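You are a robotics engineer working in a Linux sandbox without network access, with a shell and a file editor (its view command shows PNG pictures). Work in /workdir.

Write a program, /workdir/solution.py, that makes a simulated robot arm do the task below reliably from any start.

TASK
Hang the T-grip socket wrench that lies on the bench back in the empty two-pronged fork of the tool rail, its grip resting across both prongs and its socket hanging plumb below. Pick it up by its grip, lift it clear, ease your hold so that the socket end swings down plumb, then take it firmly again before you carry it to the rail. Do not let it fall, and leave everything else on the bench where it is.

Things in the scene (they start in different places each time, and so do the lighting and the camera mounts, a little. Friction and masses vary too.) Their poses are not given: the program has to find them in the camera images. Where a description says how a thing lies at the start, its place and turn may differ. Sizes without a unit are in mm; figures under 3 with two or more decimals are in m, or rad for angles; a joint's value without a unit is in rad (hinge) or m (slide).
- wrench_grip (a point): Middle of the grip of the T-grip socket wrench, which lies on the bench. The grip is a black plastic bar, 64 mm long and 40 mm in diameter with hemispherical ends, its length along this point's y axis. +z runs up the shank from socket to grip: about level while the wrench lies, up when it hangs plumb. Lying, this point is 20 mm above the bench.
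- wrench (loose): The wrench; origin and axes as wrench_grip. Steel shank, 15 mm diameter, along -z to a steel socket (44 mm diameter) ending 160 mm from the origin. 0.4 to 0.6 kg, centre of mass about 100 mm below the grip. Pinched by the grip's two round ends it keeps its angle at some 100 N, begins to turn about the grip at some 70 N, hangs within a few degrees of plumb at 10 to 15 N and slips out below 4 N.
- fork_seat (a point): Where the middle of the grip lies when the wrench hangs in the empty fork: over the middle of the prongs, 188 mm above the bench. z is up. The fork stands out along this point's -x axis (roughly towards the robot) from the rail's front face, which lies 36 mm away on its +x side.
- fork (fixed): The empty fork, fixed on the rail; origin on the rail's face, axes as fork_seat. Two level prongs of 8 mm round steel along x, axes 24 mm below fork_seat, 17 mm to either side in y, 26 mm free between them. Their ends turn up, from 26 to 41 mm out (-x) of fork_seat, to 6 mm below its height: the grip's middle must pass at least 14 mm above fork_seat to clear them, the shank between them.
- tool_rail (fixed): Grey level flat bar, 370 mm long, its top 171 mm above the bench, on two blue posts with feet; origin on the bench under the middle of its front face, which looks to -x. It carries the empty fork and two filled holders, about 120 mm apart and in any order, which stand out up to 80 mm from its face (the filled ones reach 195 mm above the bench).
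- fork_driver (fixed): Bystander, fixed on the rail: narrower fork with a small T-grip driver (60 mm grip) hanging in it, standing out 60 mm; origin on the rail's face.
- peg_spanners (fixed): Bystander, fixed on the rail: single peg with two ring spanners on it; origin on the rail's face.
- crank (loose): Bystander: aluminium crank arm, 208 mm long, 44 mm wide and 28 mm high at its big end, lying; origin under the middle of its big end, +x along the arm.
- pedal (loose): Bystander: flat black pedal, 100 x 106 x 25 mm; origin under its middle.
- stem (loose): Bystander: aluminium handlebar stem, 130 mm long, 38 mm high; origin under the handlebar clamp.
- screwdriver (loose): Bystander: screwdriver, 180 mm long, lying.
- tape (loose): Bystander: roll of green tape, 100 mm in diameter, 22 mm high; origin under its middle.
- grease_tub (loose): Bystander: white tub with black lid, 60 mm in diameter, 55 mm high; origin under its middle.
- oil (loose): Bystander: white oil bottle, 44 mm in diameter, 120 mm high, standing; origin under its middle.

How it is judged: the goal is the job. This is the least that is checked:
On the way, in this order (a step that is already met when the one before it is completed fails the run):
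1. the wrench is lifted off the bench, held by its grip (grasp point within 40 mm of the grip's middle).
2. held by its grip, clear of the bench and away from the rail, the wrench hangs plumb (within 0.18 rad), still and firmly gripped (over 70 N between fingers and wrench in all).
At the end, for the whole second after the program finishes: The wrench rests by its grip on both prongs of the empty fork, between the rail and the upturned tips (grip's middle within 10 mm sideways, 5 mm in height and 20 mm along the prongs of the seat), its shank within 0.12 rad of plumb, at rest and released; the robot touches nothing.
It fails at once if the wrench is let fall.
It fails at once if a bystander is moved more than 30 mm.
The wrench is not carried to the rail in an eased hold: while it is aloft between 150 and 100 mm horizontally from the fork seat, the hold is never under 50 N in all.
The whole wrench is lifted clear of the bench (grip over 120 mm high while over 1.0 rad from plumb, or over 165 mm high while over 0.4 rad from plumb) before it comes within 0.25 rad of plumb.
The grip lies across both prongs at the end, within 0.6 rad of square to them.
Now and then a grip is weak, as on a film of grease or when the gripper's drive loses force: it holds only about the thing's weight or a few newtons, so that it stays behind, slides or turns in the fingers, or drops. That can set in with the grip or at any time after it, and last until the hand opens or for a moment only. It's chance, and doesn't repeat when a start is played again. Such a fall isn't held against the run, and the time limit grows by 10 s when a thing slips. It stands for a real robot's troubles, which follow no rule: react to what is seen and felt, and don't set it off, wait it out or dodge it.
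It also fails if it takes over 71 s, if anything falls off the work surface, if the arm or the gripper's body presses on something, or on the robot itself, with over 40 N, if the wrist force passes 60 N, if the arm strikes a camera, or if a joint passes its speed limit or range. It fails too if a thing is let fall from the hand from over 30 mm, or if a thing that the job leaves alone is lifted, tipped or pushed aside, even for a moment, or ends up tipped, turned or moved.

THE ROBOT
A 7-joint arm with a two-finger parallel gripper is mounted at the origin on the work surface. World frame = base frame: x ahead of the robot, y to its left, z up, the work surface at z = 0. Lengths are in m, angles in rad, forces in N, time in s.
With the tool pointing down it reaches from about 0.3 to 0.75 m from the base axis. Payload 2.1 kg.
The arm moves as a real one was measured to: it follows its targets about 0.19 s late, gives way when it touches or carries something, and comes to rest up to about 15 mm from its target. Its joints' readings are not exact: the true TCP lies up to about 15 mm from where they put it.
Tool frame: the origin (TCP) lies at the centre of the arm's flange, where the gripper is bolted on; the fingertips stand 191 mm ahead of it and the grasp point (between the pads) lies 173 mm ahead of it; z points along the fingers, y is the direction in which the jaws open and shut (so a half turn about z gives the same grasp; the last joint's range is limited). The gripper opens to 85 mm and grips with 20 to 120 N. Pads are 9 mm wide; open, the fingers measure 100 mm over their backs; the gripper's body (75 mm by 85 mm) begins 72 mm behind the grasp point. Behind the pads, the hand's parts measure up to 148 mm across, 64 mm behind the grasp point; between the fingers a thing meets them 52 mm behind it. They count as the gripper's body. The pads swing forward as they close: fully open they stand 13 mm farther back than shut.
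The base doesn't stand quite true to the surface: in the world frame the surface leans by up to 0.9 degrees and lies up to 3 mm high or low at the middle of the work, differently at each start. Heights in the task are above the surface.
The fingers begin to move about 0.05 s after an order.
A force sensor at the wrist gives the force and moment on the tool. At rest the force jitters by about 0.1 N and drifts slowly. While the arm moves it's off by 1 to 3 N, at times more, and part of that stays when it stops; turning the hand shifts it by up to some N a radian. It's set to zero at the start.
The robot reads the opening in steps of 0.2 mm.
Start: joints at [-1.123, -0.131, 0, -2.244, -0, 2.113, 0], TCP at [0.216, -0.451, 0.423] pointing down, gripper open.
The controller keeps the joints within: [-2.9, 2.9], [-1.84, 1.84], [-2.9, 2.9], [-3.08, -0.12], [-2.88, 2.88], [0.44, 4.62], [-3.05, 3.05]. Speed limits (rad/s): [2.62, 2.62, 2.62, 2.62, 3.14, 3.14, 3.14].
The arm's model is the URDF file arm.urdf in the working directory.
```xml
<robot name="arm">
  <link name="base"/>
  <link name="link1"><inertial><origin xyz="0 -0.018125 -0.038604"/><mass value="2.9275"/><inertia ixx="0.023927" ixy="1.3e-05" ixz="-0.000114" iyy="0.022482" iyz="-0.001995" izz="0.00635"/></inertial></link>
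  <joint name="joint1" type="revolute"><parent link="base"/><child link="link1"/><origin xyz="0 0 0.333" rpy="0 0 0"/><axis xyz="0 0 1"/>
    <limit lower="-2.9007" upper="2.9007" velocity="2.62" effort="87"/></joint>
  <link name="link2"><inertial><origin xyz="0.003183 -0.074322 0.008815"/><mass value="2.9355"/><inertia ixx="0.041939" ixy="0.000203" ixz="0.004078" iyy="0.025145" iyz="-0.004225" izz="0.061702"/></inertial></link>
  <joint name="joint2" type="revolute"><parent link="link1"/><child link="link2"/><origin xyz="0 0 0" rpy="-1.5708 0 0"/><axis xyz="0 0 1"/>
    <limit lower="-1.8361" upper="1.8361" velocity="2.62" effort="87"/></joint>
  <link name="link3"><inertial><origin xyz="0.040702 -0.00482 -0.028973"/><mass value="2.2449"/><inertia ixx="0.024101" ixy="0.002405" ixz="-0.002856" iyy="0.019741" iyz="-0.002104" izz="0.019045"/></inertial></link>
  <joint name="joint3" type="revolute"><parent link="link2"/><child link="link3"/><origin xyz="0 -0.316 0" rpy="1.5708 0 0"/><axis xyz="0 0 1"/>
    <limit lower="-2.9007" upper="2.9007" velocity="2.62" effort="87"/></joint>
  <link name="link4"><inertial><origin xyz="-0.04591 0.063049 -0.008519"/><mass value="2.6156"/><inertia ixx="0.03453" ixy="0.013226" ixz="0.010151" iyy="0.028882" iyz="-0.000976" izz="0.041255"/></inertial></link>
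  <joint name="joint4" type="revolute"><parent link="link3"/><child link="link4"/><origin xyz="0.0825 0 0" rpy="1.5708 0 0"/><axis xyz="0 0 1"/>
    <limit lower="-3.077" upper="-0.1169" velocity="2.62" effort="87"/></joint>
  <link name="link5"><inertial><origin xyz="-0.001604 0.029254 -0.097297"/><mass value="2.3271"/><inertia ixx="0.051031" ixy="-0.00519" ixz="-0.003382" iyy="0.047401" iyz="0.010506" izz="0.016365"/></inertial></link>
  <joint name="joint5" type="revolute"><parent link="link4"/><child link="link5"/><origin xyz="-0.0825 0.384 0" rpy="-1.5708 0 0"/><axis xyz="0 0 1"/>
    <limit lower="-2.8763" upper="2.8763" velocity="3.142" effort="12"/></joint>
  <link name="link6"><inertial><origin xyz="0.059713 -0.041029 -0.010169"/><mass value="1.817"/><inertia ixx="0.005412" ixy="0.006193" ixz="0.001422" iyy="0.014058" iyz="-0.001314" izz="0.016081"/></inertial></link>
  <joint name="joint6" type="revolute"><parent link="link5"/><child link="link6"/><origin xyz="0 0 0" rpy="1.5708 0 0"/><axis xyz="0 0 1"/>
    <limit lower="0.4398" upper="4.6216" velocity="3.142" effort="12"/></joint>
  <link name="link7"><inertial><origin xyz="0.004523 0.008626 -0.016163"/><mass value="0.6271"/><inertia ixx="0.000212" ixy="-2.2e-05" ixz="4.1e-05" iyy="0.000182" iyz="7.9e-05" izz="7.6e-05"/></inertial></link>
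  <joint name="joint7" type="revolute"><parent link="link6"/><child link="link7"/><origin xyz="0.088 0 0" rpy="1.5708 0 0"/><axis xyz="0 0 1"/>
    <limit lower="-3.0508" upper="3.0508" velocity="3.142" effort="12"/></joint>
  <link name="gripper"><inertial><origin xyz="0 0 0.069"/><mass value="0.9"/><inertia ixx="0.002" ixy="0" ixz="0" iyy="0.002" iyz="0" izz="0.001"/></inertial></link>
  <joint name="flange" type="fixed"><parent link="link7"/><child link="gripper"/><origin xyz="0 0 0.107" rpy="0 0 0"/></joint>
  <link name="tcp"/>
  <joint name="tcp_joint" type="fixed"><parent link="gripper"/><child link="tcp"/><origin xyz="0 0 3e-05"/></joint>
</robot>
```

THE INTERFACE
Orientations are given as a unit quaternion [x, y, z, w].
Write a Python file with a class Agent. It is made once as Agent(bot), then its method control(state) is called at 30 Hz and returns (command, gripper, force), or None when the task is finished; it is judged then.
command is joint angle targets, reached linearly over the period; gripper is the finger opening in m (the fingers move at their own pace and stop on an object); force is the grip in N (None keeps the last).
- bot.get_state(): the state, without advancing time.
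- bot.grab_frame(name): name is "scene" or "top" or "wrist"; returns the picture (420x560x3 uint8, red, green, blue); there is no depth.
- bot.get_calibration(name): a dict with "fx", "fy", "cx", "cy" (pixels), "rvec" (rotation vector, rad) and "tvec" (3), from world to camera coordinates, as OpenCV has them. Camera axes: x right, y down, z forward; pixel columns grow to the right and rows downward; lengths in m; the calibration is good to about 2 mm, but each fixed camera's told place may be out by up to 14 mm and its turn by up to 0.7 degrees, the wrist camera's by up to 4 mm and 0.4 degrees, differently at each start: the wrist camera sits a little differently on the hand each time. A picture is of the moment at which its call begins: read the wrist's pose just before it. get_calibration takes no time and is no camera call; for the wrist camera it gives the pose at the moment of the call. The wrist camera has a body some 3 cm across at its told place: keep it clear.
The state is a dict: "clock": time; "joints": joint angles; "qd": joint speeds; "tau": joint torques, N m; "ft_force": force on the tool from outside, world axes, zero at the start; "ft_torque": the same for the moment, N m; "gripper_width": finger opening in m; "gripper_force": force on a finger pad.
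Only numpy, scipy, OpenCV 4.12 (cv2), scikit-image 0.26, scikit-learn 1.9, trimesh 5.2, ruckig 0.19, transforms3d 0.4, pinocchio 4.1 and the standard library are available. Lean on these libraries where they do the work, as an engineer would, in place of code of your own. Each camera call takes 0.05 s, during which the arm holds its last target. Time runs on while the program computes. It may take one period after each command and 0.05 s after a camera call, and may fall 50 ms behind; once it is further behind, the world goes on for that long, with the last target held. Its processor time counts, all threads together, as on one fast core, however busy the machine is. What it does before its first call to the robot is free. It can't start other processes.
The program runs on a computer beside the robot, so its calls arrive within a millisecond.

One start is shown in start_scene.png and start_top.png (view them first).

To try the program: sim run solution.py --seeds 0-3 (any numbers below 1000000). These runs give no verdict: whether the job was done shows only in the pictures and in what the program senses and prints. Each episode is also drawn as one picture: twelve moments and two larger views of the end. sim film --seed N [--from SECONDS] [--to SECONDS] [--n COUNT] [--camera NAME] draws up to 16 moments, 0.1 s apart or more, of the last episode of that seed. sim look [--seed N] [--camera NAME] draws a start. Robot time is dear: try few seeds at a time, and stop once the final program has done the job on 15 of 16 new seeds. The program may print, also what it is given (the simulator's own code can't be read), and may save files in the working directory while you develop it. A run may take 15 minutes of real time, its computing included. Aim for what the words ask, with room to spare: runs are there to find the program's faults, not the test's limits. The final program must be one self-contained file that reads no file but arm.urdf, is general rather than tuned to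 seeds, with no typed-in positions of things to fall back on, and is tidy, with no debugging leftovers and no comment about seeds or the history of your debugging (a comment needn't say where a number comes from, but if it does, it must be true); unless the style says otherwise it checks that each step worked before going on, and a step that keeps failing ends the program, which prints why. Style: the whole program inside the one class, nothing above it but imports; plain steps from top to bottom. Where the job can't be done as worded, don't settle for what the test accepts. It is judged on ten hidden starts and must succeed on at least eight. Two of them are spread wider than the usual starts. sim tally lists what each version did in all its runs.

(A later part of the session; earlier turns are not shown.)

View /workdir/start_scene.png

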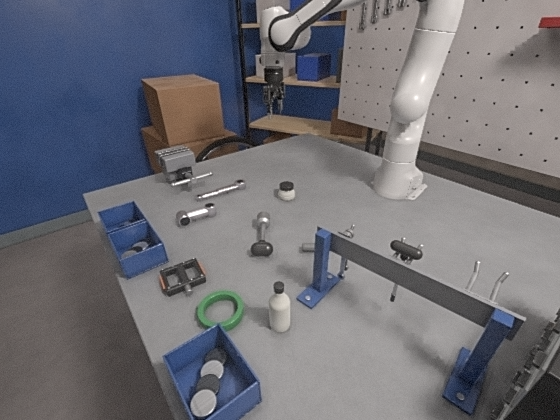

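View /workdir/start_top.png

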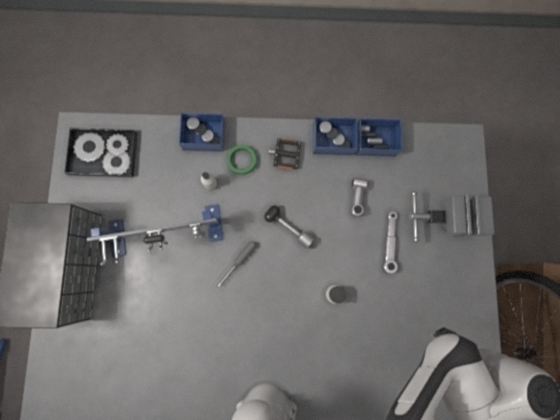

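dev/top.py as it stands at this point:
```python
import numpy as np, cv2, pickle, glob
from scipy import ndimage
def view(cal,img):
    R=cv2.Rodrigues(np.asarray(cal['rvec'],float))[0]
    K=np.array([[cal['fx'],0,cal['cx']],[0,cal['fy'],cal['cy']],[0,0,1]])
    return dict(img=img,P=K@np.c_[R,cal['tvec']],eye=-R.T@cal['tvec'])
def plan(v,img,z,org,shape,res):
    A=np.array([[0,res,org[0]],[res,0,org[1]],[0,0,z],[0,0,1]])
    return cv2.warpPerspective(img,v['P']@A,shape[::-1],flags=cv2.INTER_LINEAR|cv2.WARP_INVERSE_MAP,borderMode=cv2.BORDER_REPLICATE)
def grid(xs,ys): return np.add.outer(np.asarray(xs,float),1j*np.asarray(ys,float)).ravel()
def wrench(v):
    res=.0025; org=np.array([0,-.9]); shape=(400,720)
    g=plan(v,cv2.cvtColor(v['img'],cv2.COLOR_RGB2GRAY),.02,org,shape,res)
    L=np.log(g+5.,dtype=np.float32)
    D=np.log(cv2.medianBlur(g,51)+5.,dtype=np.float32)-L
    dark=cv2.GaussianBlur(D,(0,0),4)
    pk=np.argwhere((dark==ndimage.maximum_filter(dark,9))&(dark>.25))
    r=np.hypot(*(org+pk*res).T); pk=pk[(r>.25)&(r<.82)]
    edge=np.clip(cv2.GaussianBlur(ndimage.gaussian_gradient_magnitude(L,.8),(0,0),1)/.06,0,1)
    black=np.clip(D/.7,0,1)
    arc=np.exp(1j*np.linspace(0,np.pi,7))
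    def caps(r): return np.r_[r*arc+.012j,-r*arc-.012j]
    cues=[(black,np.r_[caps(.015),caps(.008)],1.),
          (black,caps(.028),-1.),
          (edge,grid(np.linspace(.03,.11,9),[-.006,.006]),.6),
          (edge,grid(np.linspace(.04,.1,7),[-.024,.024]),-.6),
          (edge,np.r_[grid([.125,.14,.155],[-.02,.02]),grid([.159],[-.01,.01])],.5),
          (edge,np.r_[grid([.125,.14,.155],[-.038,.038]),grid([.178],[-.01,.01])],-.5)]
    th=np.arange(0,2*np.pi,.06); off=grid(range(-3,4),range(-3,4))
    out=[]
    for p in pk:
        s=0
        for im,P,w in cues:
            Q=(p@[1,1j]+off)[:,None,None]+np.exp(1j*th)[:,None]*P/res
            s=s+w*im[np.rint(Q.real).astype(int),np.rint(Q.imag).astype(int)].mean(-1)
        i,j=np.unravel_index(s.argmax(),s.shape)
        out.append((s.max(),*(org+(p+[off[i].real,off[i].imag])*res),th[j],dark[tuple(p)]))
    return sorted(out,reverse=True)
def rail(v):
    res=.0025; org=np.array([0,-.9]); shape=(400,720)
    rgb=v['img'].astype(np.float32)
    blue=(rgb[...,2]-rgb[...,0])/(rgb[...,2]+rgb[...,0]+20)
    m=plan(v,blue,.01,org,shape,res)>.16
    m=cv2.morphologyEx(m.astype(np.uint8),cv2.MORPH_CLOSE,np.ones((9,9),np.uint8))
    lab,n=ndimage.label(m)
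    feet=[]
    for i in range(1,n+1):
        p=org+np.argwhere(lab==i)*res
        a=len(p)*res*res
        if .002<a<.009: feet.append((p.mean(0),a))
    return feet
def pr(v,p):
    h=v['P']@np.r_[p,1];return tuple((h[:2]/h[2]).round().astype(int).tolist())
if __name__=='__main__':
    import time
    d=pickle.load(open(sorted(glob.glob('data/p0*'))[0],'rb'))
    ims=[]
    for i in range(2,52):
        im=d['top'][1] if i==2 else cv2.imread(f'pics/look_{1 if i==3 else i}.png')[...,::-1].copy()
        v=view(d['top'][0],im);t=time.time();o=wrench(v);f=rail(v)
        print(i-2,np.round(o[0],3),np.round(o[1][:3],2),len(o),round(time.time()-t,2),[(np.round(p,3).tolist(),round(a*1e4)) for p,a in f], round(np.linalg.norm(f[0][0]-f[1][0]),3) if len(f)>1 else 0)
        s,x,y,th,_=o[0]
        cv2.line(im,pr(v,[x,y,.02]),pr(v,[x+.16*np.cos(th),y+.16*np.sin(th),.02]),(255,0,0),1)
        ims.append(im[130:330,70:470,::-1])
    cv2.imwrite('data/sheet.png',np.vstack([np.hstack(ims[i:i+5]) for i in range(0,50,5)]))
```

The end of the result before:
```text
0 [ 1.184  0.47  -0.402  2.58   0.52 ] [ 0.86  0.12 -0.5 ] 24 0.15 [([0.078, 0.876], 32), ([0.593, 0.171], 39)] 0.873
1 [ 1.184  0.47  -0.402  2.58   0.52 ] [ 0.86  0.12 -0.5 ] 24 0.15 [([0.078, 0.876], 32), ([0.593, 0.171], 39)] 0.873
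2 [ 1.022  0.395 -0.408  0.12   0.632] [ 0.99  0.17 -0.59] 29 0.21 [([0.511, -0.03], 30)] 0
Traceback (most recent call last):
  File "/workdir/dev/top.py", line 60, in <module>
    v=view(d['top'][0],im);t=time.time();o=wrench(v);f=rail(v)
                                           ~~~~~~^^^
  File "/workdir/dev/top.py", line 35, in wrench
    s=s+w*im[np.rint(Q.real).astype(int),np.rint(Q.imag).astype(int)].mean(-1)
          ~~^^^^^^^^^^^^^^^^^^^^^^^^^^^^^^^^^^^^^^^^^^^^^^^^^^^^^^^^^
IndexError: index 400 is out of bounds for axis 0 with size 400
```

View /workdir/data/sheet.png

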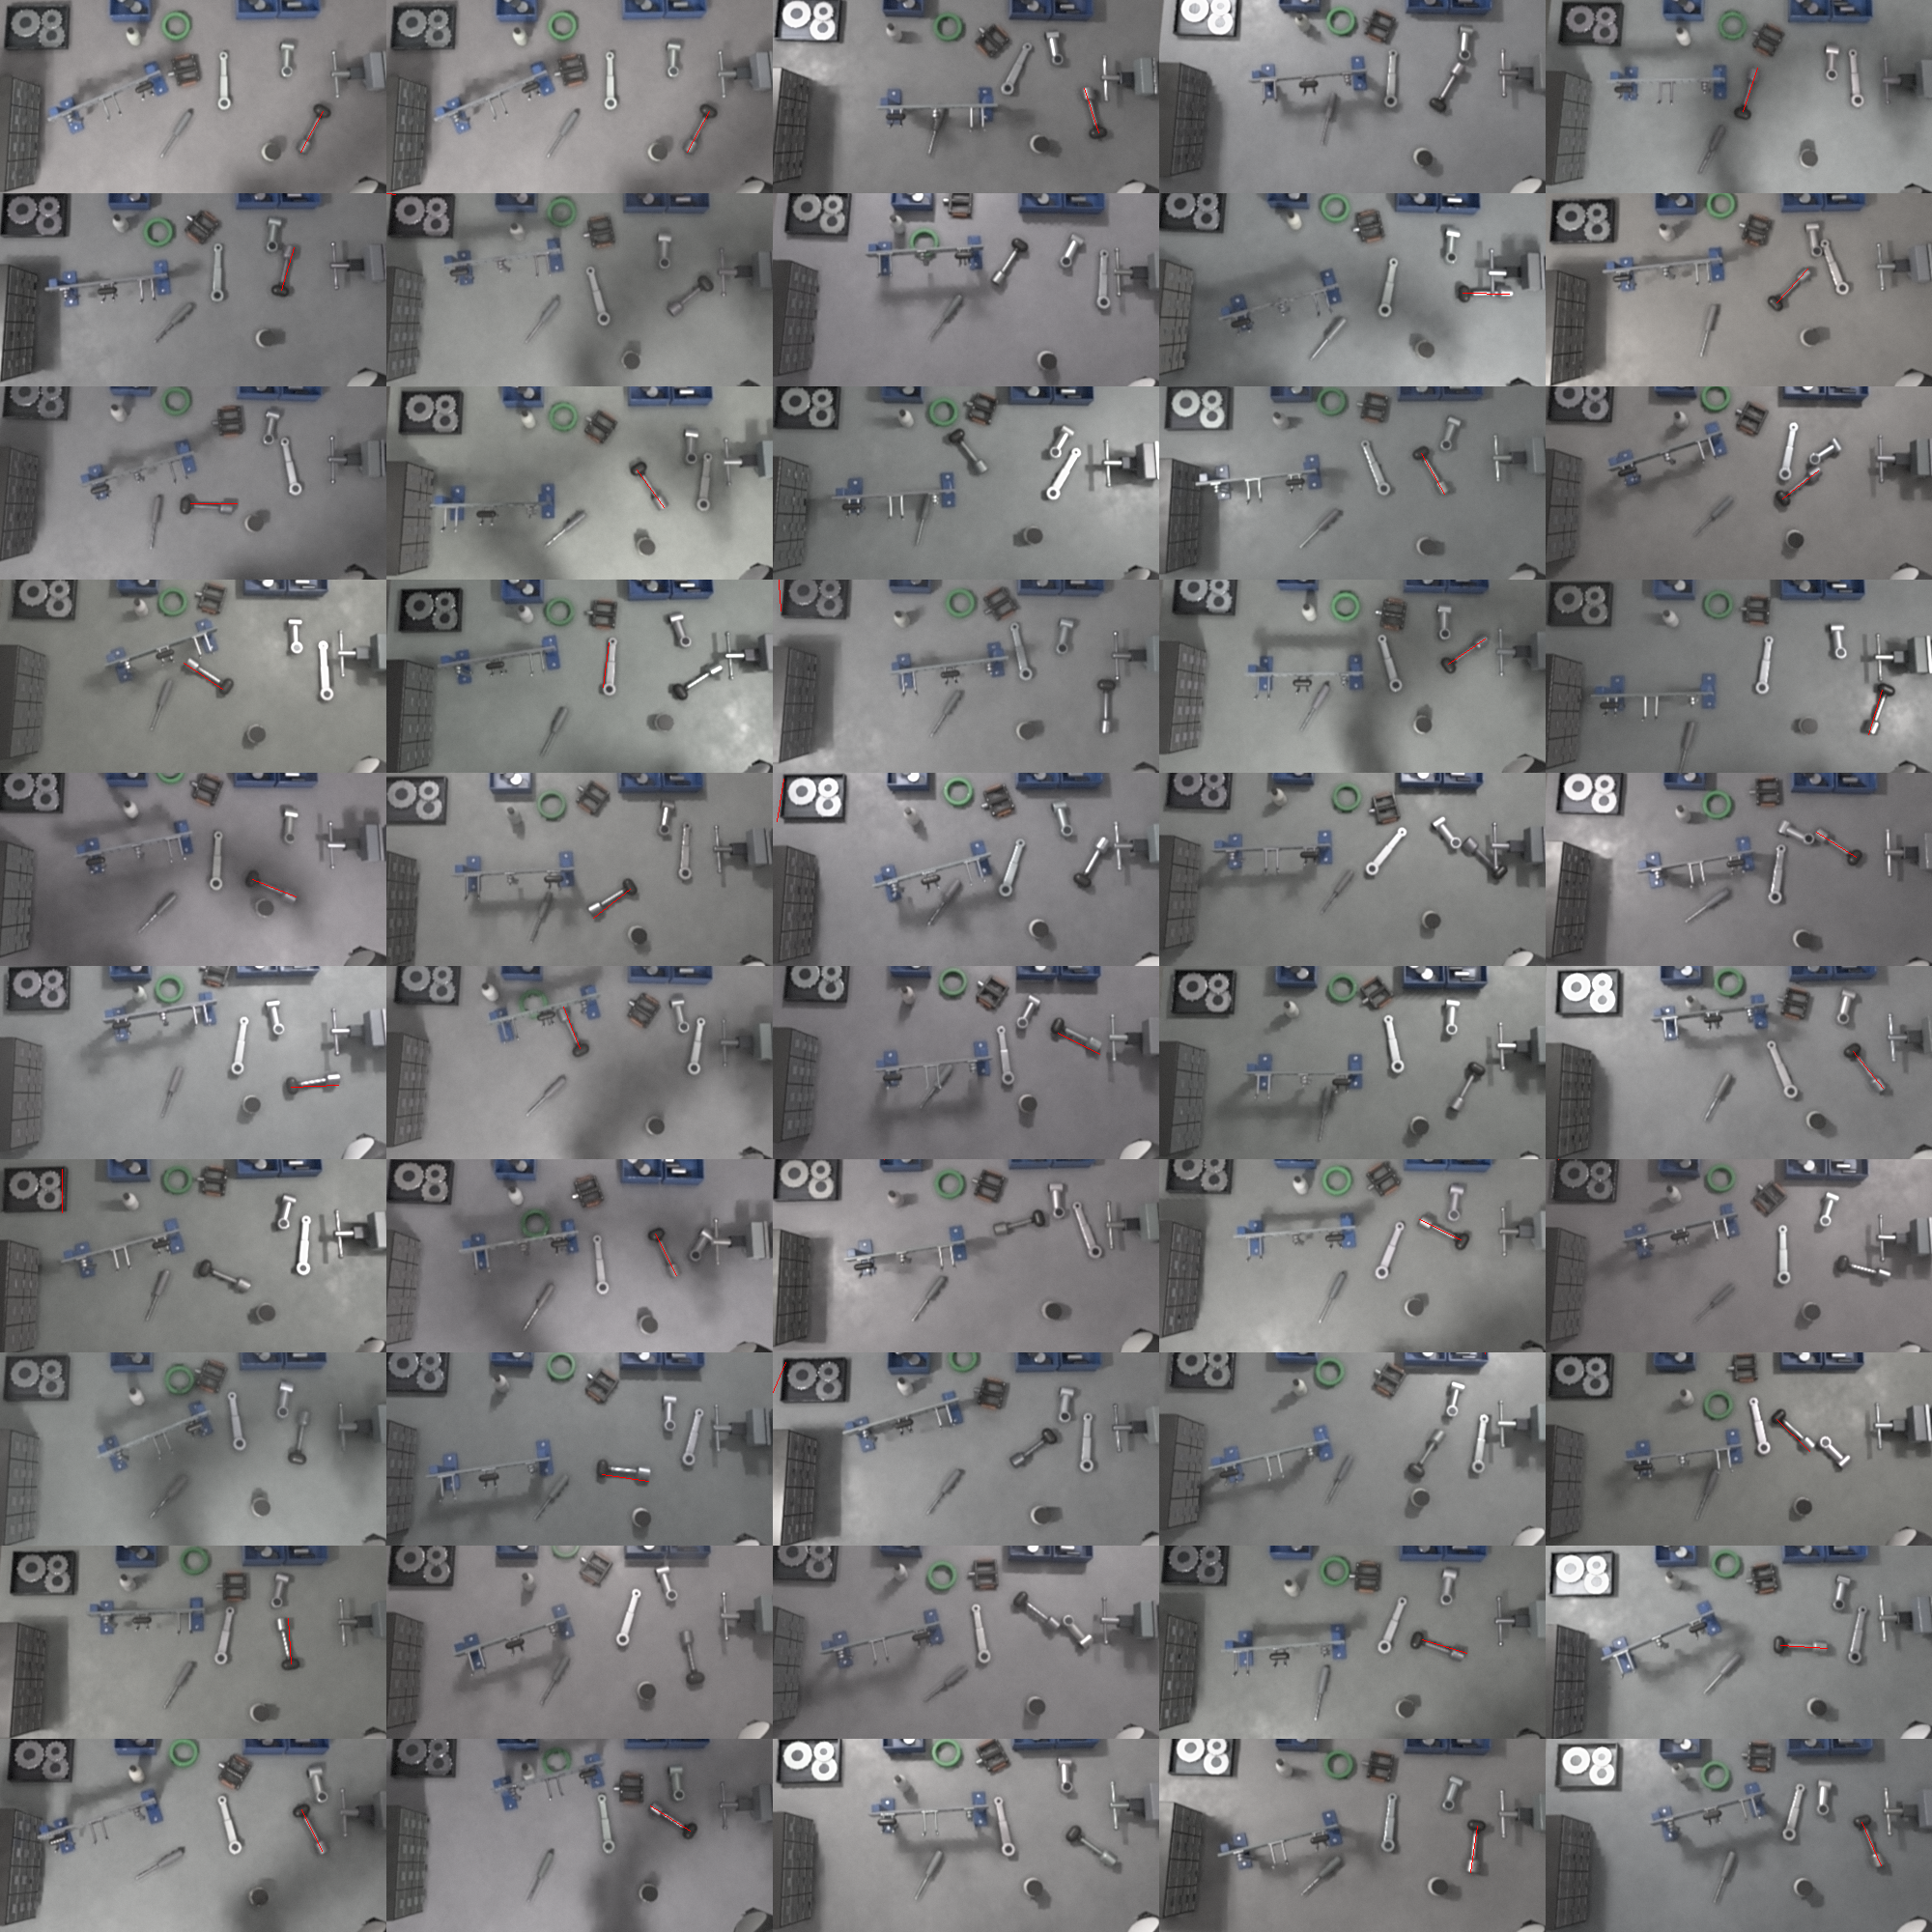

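```bash
cd /workdir; python - <<'E'
s=open('dev/top.py').read()
s=s.replace("org=np.array([0,-.9]); shape=(400,720)","org=np.array([-.1,-1.05]); shape=(460,840)")
s=s.replace("pk=pk[(r>.25)&(r<.82)]","pk=pk[(r>.25)&(r<.82)&((org+pk*res)[:,0]>.27)]")
a=s.index("    m=plan(v,blue"); b=s.index("def pr(")
s=s[:a]+'''    res=.005; shape=(230,420)
    m=np.clip((plan(v,blue,.005,org,shape,res)-.06)/.14,0,1)
    X,Y=np.mgrid[-50:51,-50:51]*res
    best=[]
    for th in np.arange(-1.0,1.0,.035):
        Z=(X+1j*Y)*np.exp(-1j*th)
        du,dv=abs(Z.real),abs(abs(Z.imag)-.155)
        foot=(du<.055)&(dv<.02); near=(du<.085)&(dv<.06)&~foot
        side=[]
        for half in (Z.imag>0,Z.imag<0):
            k=(foot&half)/(foot&half).sum()-(near&half)/(near&half).sum()
            side.append(cv2.filter2D(m,-1,k.astype(np.float32),borderType=cv2.BORDER_CONSTANT))
        s=side[0]+side[1]+np.minimum(*side)
        i=np.unravel_index(s.argmax(),s.shape)
        best.append((s.max()/3,*(org+np.array(i)*res),th))
    return max(best)
'''+s[b:]
s=s.replace("[(np.round(p,3).tolist(),round(a*1e4)) for p,a in f], round(np.linalg.norm(f[0][0]-f[1][0]),3) if len(f)>1 else 0","np.round(f,3)")
s=s.replace("        ims.append","        _,x,y,th=f;n=np.array([-np.sin(th),np.cos(th),0])*.155;cv2.line(im,pr(v,np.r_[x,y,0]+n),pr(v,np.r_[x,y,0]-n),(255,255,0),1)\n        ims.append")
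open('dev/top.py','w').write(s)
E
python dev/top.py
```

View /workdir/data/sheet.png

```text
0 [ 1.184  0.47  -0.403  2.58   0.52 ] [ 0.74  0.33 -0.22] 13 2.56 [0.472 0.535 0.32  0.4  ]
1 [ 1.184  0.47  -0.403  2.58   0.52 ] [ 0.74  0.33 -0.22] 13 1.96 [0.472 0.535 0.32  0.4  ]
2 [ 1.022  0.395 -0.408  0.12   0.632] [ 0.91  0.57 -0.52] 22 1.89 [0.306 0.505 0.13  0.015]
3 [ 1.028  0.49  -0.258  5.52   0.761] [1.   0.58 0.19] 21 1.89 [0.405 0.6   0.175 0.05 ]
4 [1.182 0.473 0.03  6.06  0.602] [ 0.77  0.31 -0.2 ] 12 1.86 [0.483 0.585 0.265 0.015]
5 [ 1.142  0.52  -0.263  5.88   0.71 ] [ 0.78  0.5  -0.05] 22 2.05 [0.488 0.56  0.31  0.085]
6 [ 1.258  0.545 -0.39   2.22   0.474] [0.74 0.63 0.12] 14 1.91 [0.264 0.635 0.285 0.155]
7 [ 1.117  0.672 -0.15   2.64   0.833] [1.   0.64 0.17] 17 1.86 [0.388 0.655 0.165 0.05 ]
8 [ 1.229  0.508 -0.338  4.8    0.778] [0.91 0.51 0.11] 22 1.82 [0.336 0.505 0.27  0.26 ]
9 [ 1.31   0.478 -0.09   5.46   0.738] [0.77 0.46 0.12] 20 2.33 [0.379 0.61  0.28  0.085]
10 [1.314 0.458 0.062 4.62  0.656] [ 0.81  0.39 -0.17] 20 1.9 [ 0.412  0.745 -0.05   0.785]
11 [ 1.369  0.578 -0.16   3.72   0.652] [ 0.79  0.31 -0.18] 17 2.26 [0.572 0.47  0.31  0.015]
12 [1.179 0.69  0.077 3.72  0.702] [ 1.07  0.4  -0.72] 25 1.91 [0.379 0.5   0.265 0.015]
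13 [ 1.236  0.625 -0.202  3.78   0.609] [0.8  0.57 0.52] 15 1.86 [0.231 1.04  0.12  0.855]
14 [ 1.265  0.47  -0.108  5.28   0.811] [ 1.13  0.33 -0.15] 23 1.86 [0.328 0.765 0.385 0.96 ]
15 [ 1.251  0.485 -0.065  1.02   0.586] [ 0.97  0.51 -0.63] 16 1.91 [ 0.196  0.825  0.105 -1.   ]
16 [ 1.335  0.465 -0.292  5.28   0.906] [ 0.98  0.53 -0.4 ] 21 1.92 [0.541 0.595 0.295 0.155]
17 [ 1.211  0.488 -0.445  3.18   0.563] [ 0.84  0.59 -0.56] 17 1.91 [0.304 0.57  0.09  0.085]
18 [ 1.267  0.56  -0.295  5.4    0.565] [ 0.85  0.36 -0.2 ] 14 2.23 [ 0.52   0.545  0.19  -0.02 ]
19 [ 1.204  0.47  -0.452  2.76   0.918] [ 0.91  0.55 -0.55] 17 2.14 [0.453 0.48  0.305 0.015]
20 [ 1.081  0.493 -0.162  4.14   0.467] [ 0.98  0.58 -0.55] 14 2.17 [ 0.445  0.755 -0.04   0.715]
21 [ 1.209  0.458 -0.13   2.22   0.703] [ 0.96  0.3  -0.16] 19 2.25 [0.284 0.53  0.255 0.015]
22 [ 0.976  0.538 -0.032  2.28   0.622] [ 0.95  0.48 -0.36] 20 2.04 [ 0.405  0.735 -0.09   0.82 ]
23 [ 1.039  0.493 -0.442  5.22   0.72 ] [ 0.94  0.4  -0.72] 23 2.02 [0.42  0.605 0.295 0.015]
24 [ 1.187  0.56  -0.365  0.96   0.621] [ 0.9   0.56 -0.57] 19 1.88 [ 0.38   0.745 -0.075  0.715]
25 [ 1.13   0.432 -0.29   4.8    0.614] [ 0.97  0.72 -0.03] 14 1.84 [ 0.28   0.83  -0.13   0.715]
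26 [1.281 0.575 0.035 0.42  0.616] [ 0.81  0.3  -0.22] 13 1.81 [ 0.505  0.81  -0.14   0.435]
27 [ 1.089  0.628 -0.285  4.14   0.78 ] [ 0.94  0.51 -0.02] 16 1.88 [0.371 0.53  0.145 0.085]
28 [ 1.173  0.485 -0.373  2.58   0.768] [ 1.    0.3  -0.19] 26 2.02 [ 0.451  0.505  0.19  -0.02 ]
29 [ 1.248  0.558 -0.355  3.78   0.808] [ 1.18  0.32 -0.22] 17 1.81 [ 0.459  0.79  -0.165  0.54 ]
30 [1.277 0.48  0.008 4.26  0.621] [ 0.9   0.47 -0.3 ] 22 1.82 [0.302 0.705 0.38  0.995]
31 [ 1.338  0.598 -0.228  3.48   0.505] [ 1.17  0.6  -0.22] 15 1.8 [0.428 0.58  0.23  0.155]
32 [ 1.237  0.65  -0.223  1.8    0.603] [ 1.09  0.65 -0.21] 24 1.83 [0.241 0.555 0.225 0.12 ]
33 [ 1.268  0.572 -0.342  0.96   0.706] [0.79 0.64 0.36] 14 1.79 [0.45  0.615 0.225 0.05 ]
34 [ 1.066  0.488 -0.31   4.32   0.615] [ 0.91  0.59 -0.56] 20 1.84 [0.228 0.625 0.23  0.225]
35 [ 1.198  0.495 -0.31   6.06   0.528] [0.65 0.76 0.01] 6 1.77 [ 0.291  0.8    0.12  -1.   ]
36 [ 0.956  0.448 -0.035  4.5    0.592] [ 0.88  0.29 -0.17] 18 1.82 [0.41 0.48 0.33 0.12]
37 [ 1.161  0.562 -0.258  2.16   0.622] [0.85 0.67 0.07] 16 1.8 [ 0.519  0.76  -0.05   0.54 ]
38 [ 1.194  0.432 -0.165  5.7    0.568] [ 0.94  0.54 -0.23] 20 1.92 [0.437 0.52  0.3   0.225]
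39 [ 1.245  0.63  -0.098  3.9    0.844] [ 1.06  0.52 -0.6 ] 24 1.89 [0.35  0.525 0.215 0.085]
40 [ 1.272  0.445 -0.292  0.     0.634] [0.77 0.62 0.21] 18 1.83 [ 0.339  0.73  -0.075  0.785]
41 [ 1.267  0.392 -0.348  0.18   0.563] [ 0.87  0.51 -0.33] 15 1.84 [ 0.183  0.065  1.005 -1.   ]
42 [ 1.06   0.663 -0.15   4.2    0.683] [ 0.87  0.57 -0.31] 20 1.86 [ 0.201  0.755  0.245 -1.   ]
43 [ 1.326  0.53  -0.188  4.38   0.658] [0.87 0.55 0.4 ] 17 1.93 [0.481 0.525 0.255 0.05 ]
44 [ 1.174  0.51  -0.103  4.62   0.795] [ 0.9   0.6  -0.54] 20 1.8 [ 0.333  0.72   0.22  -0.825]
45 [ 1.288  0.605 -0.338  3.48   0.627] [0.8  0.62 0.18] 12 1.82 [0.4   0.585 0.345 0.295]
46 [ 1.366  0.535 -0.34   1.02   0.736] [ 0.83  0.32 -0.2 ] 13 1.81 [0.399 0.725 0.14  0.225]
47 [ 1.234  0.518 -0.335  4.02   0.718] [ 1.    0.34 -0.19] 17 1.83 [ 0.323  0.74  -0.09   0.925]
48 [ 1.157  0.55  -0.39   2.88   0.671] [ 0.92  0.34 -0.25] 23 1.82 [0.277 0.52  0.265 0.26 ]
49 [ 1.222  0.565 -0.39   3.48   0.632] [0.98 0.6  0.13] 17 1.82 [ 0.337  0.79  -0.145  0.785]
```

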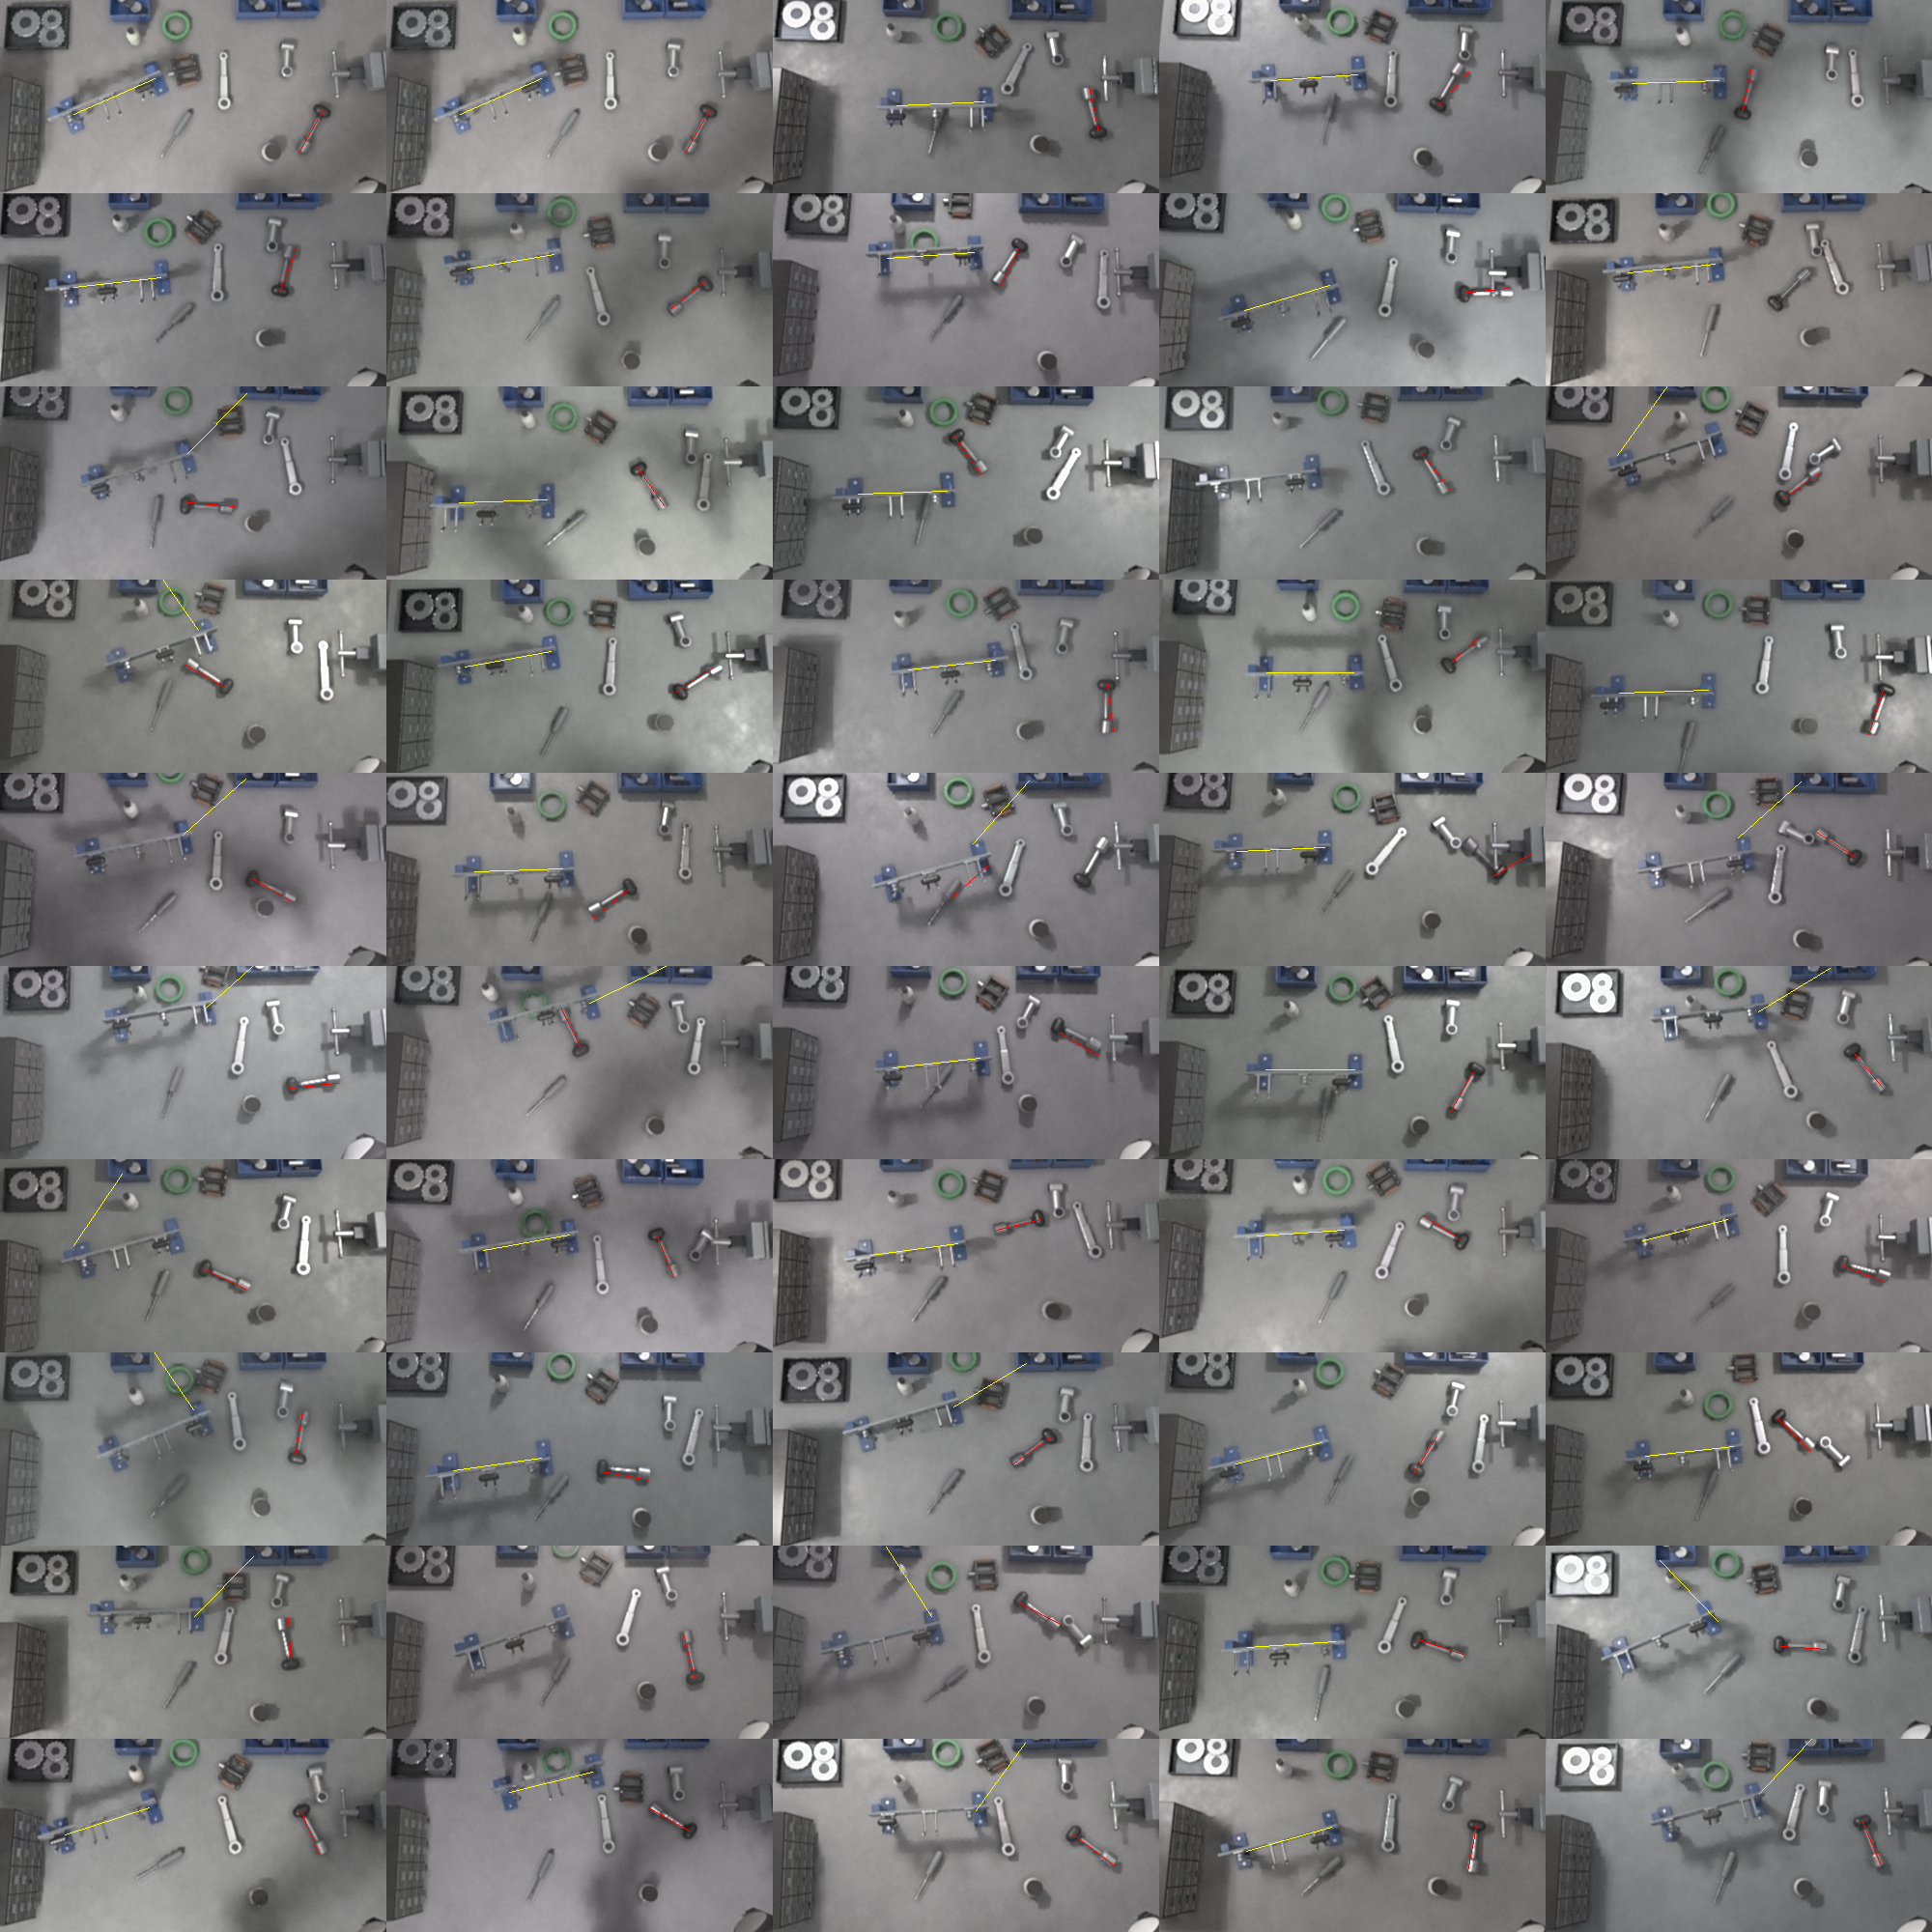

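```bash
cd /workdir; cat > dev/probe1.py <<'E'
import numpy as np, cv2, pickle, time, pinocchio as pin
exec(open('dev/top.py').read().split("if __name__")[0])
class Agent:
    def __init__(s, bot):
        s.m=pin.buildModelFromUrdf('arm.urdf'); s.d=s.m.createData(); s.f=s.m.getFrameId('tcp')
        s.bot=bot; s.g=s.run(); s.w=.085; s.F=120; s.log=[]; s.shots=[]; s.bias=np.zeros(7)
    def control(s, st):
        s.st=st
        try: next(s.g)
        except StopIteration:
            pickle.dump((s.log,s.shots),open('data/p1.pkl','wb')); return None
        s.log.append(dict(st,q=s.q.copy(),cmd=s.q+s.bias,p=s.p.copy(),w=s.w,F=s.F,fk=s.fk(st['joints'])))
        return s.q+s.bias,s.w,s.F
    def fk(s,q):
        pin.framesForwardKinematics(s.m,s.d,np.array(q)); T=s.d.oMf[s.f]
        return np.r_[T.translation+T.rotation[:,2]*.173,np.arctan2(T.rotation[1,0],T.rotation[0,0])]
    def ik(s,p):
        c,n=np.cos(p[3]),np.sin(p[3]); R=np.array([[c,n,0],[n,-c,0],[0,0,-1]]); q=s.q.copy()
        for _ in range(4):
            J=pin.computeFrameJacobian(s.m,s.d,q,s.f,pin.LOCAL_WORLD_ALIGNED); pin.framesForwardKinematics(s.m,s.d,q);T=s.d.oMf[s.f]
            e=np.r_[p[:3]+[0,0,.173]-T.translation,pin.log3(R@T.rotation.T),-q[2]]
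            q+=np.linalg.solve(np.vstack([J,np.eye(7)[2]]),e)
        return q
    def move(s,p,T):
        p=np.array(p,float);p0=s.p.copy();n=int(T*30)
        for i in range(1,n+1):
            u=i/n;u=u**3*(10-15*u+6*u*u);s.p=p0+(p-p0)*u;s.q=s.ik(s.p);yield
    def wait(s,T):
        for _ in range(int(T*30)): yield
    def settle(s,T=1.):
        yield from s.wait(.4)
        for _ in range(int(T*30)):
            s.bias+=.08*(s.q-s.st['joints']); yield
    def shot(s,tag,n='wrist'):
        st=s.bot.get_state();c=s.bot.get_calibration(n);im=s.bot.grab_frame(n)
        s.shots.append((tag,st,c,im,s.fk(st['joints'])));return view(c,im)
    def run(s):
        s.q=np.array(s.st['joints']);s.p=s.fk(s.q)
        v=s.shot('top','top');s.shot('scene','scene')
        _,x,y,th,_=wrench(v)[0]
        rx,ry,rt=.585,.265,.015
        yield
        yield from s.move([rx-.13,ry,.32,.3],2.5); yield from s.settle(); s.shot('r0')
        yield from s.move([rx-.13,ry,.32,3.14],2.2); yield from s.settle(); s.shot('r1')
        yield from s.move([rx-.13,ry,.25,3.14],1); yield from s.settle(); s.shot('r2')
        yield from s.move([x,y,.27,th-2*np.pi+np.pi],1.5)
        yield from s.move([x,y,.12,th-2*np.pi+np.pi],1.5); yield from s.settle(); s.shot('w0')
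        yield from s.move([x,y,.12,th-2*np.pi],2.2); yield from s.settle(); s.shot('w1')
        yield from s.move([x,y,.075,th-2*np.pi],1); yield from s.settle(); s.shot('w2')
        s.w=.064; yield from s.wait(.7); s.shot('w3')
        s.w=0; yield from s.wait(1); s.shot('w4')
E
sim run dev/probe1.py --seeds 4
python - <<'E'
import pickle,cv2,numpy as np
log,sh=pickle.load(open('data/p1.pkl','rb'))
ims=[s[3][...,::-1] for s in sh[1:]]
cv2.imwrite('data/sheet.png',np.vstack([np.hstack(ims[i:i+3]) for i in range(0,9,3)]))
import matplotlib
E
```

View /workdir/data/sheet.png

```text
seed 4: ran (23.88 s, 0.05 s of it while the program computed)
  peaks (forces smoothed over 0.04 s; joint_speed as a share of its limit): {'wrist_N': 1.3, 'joint_speed': 0.65}
seed 4 drawn, picture: /workdir/pics/film_3_4.png
1 run
Traceback (most recent call last):
  File "<stdin>", line 5, in <module>
ModuleNotFoundError: No module named 'matplotlib'
```

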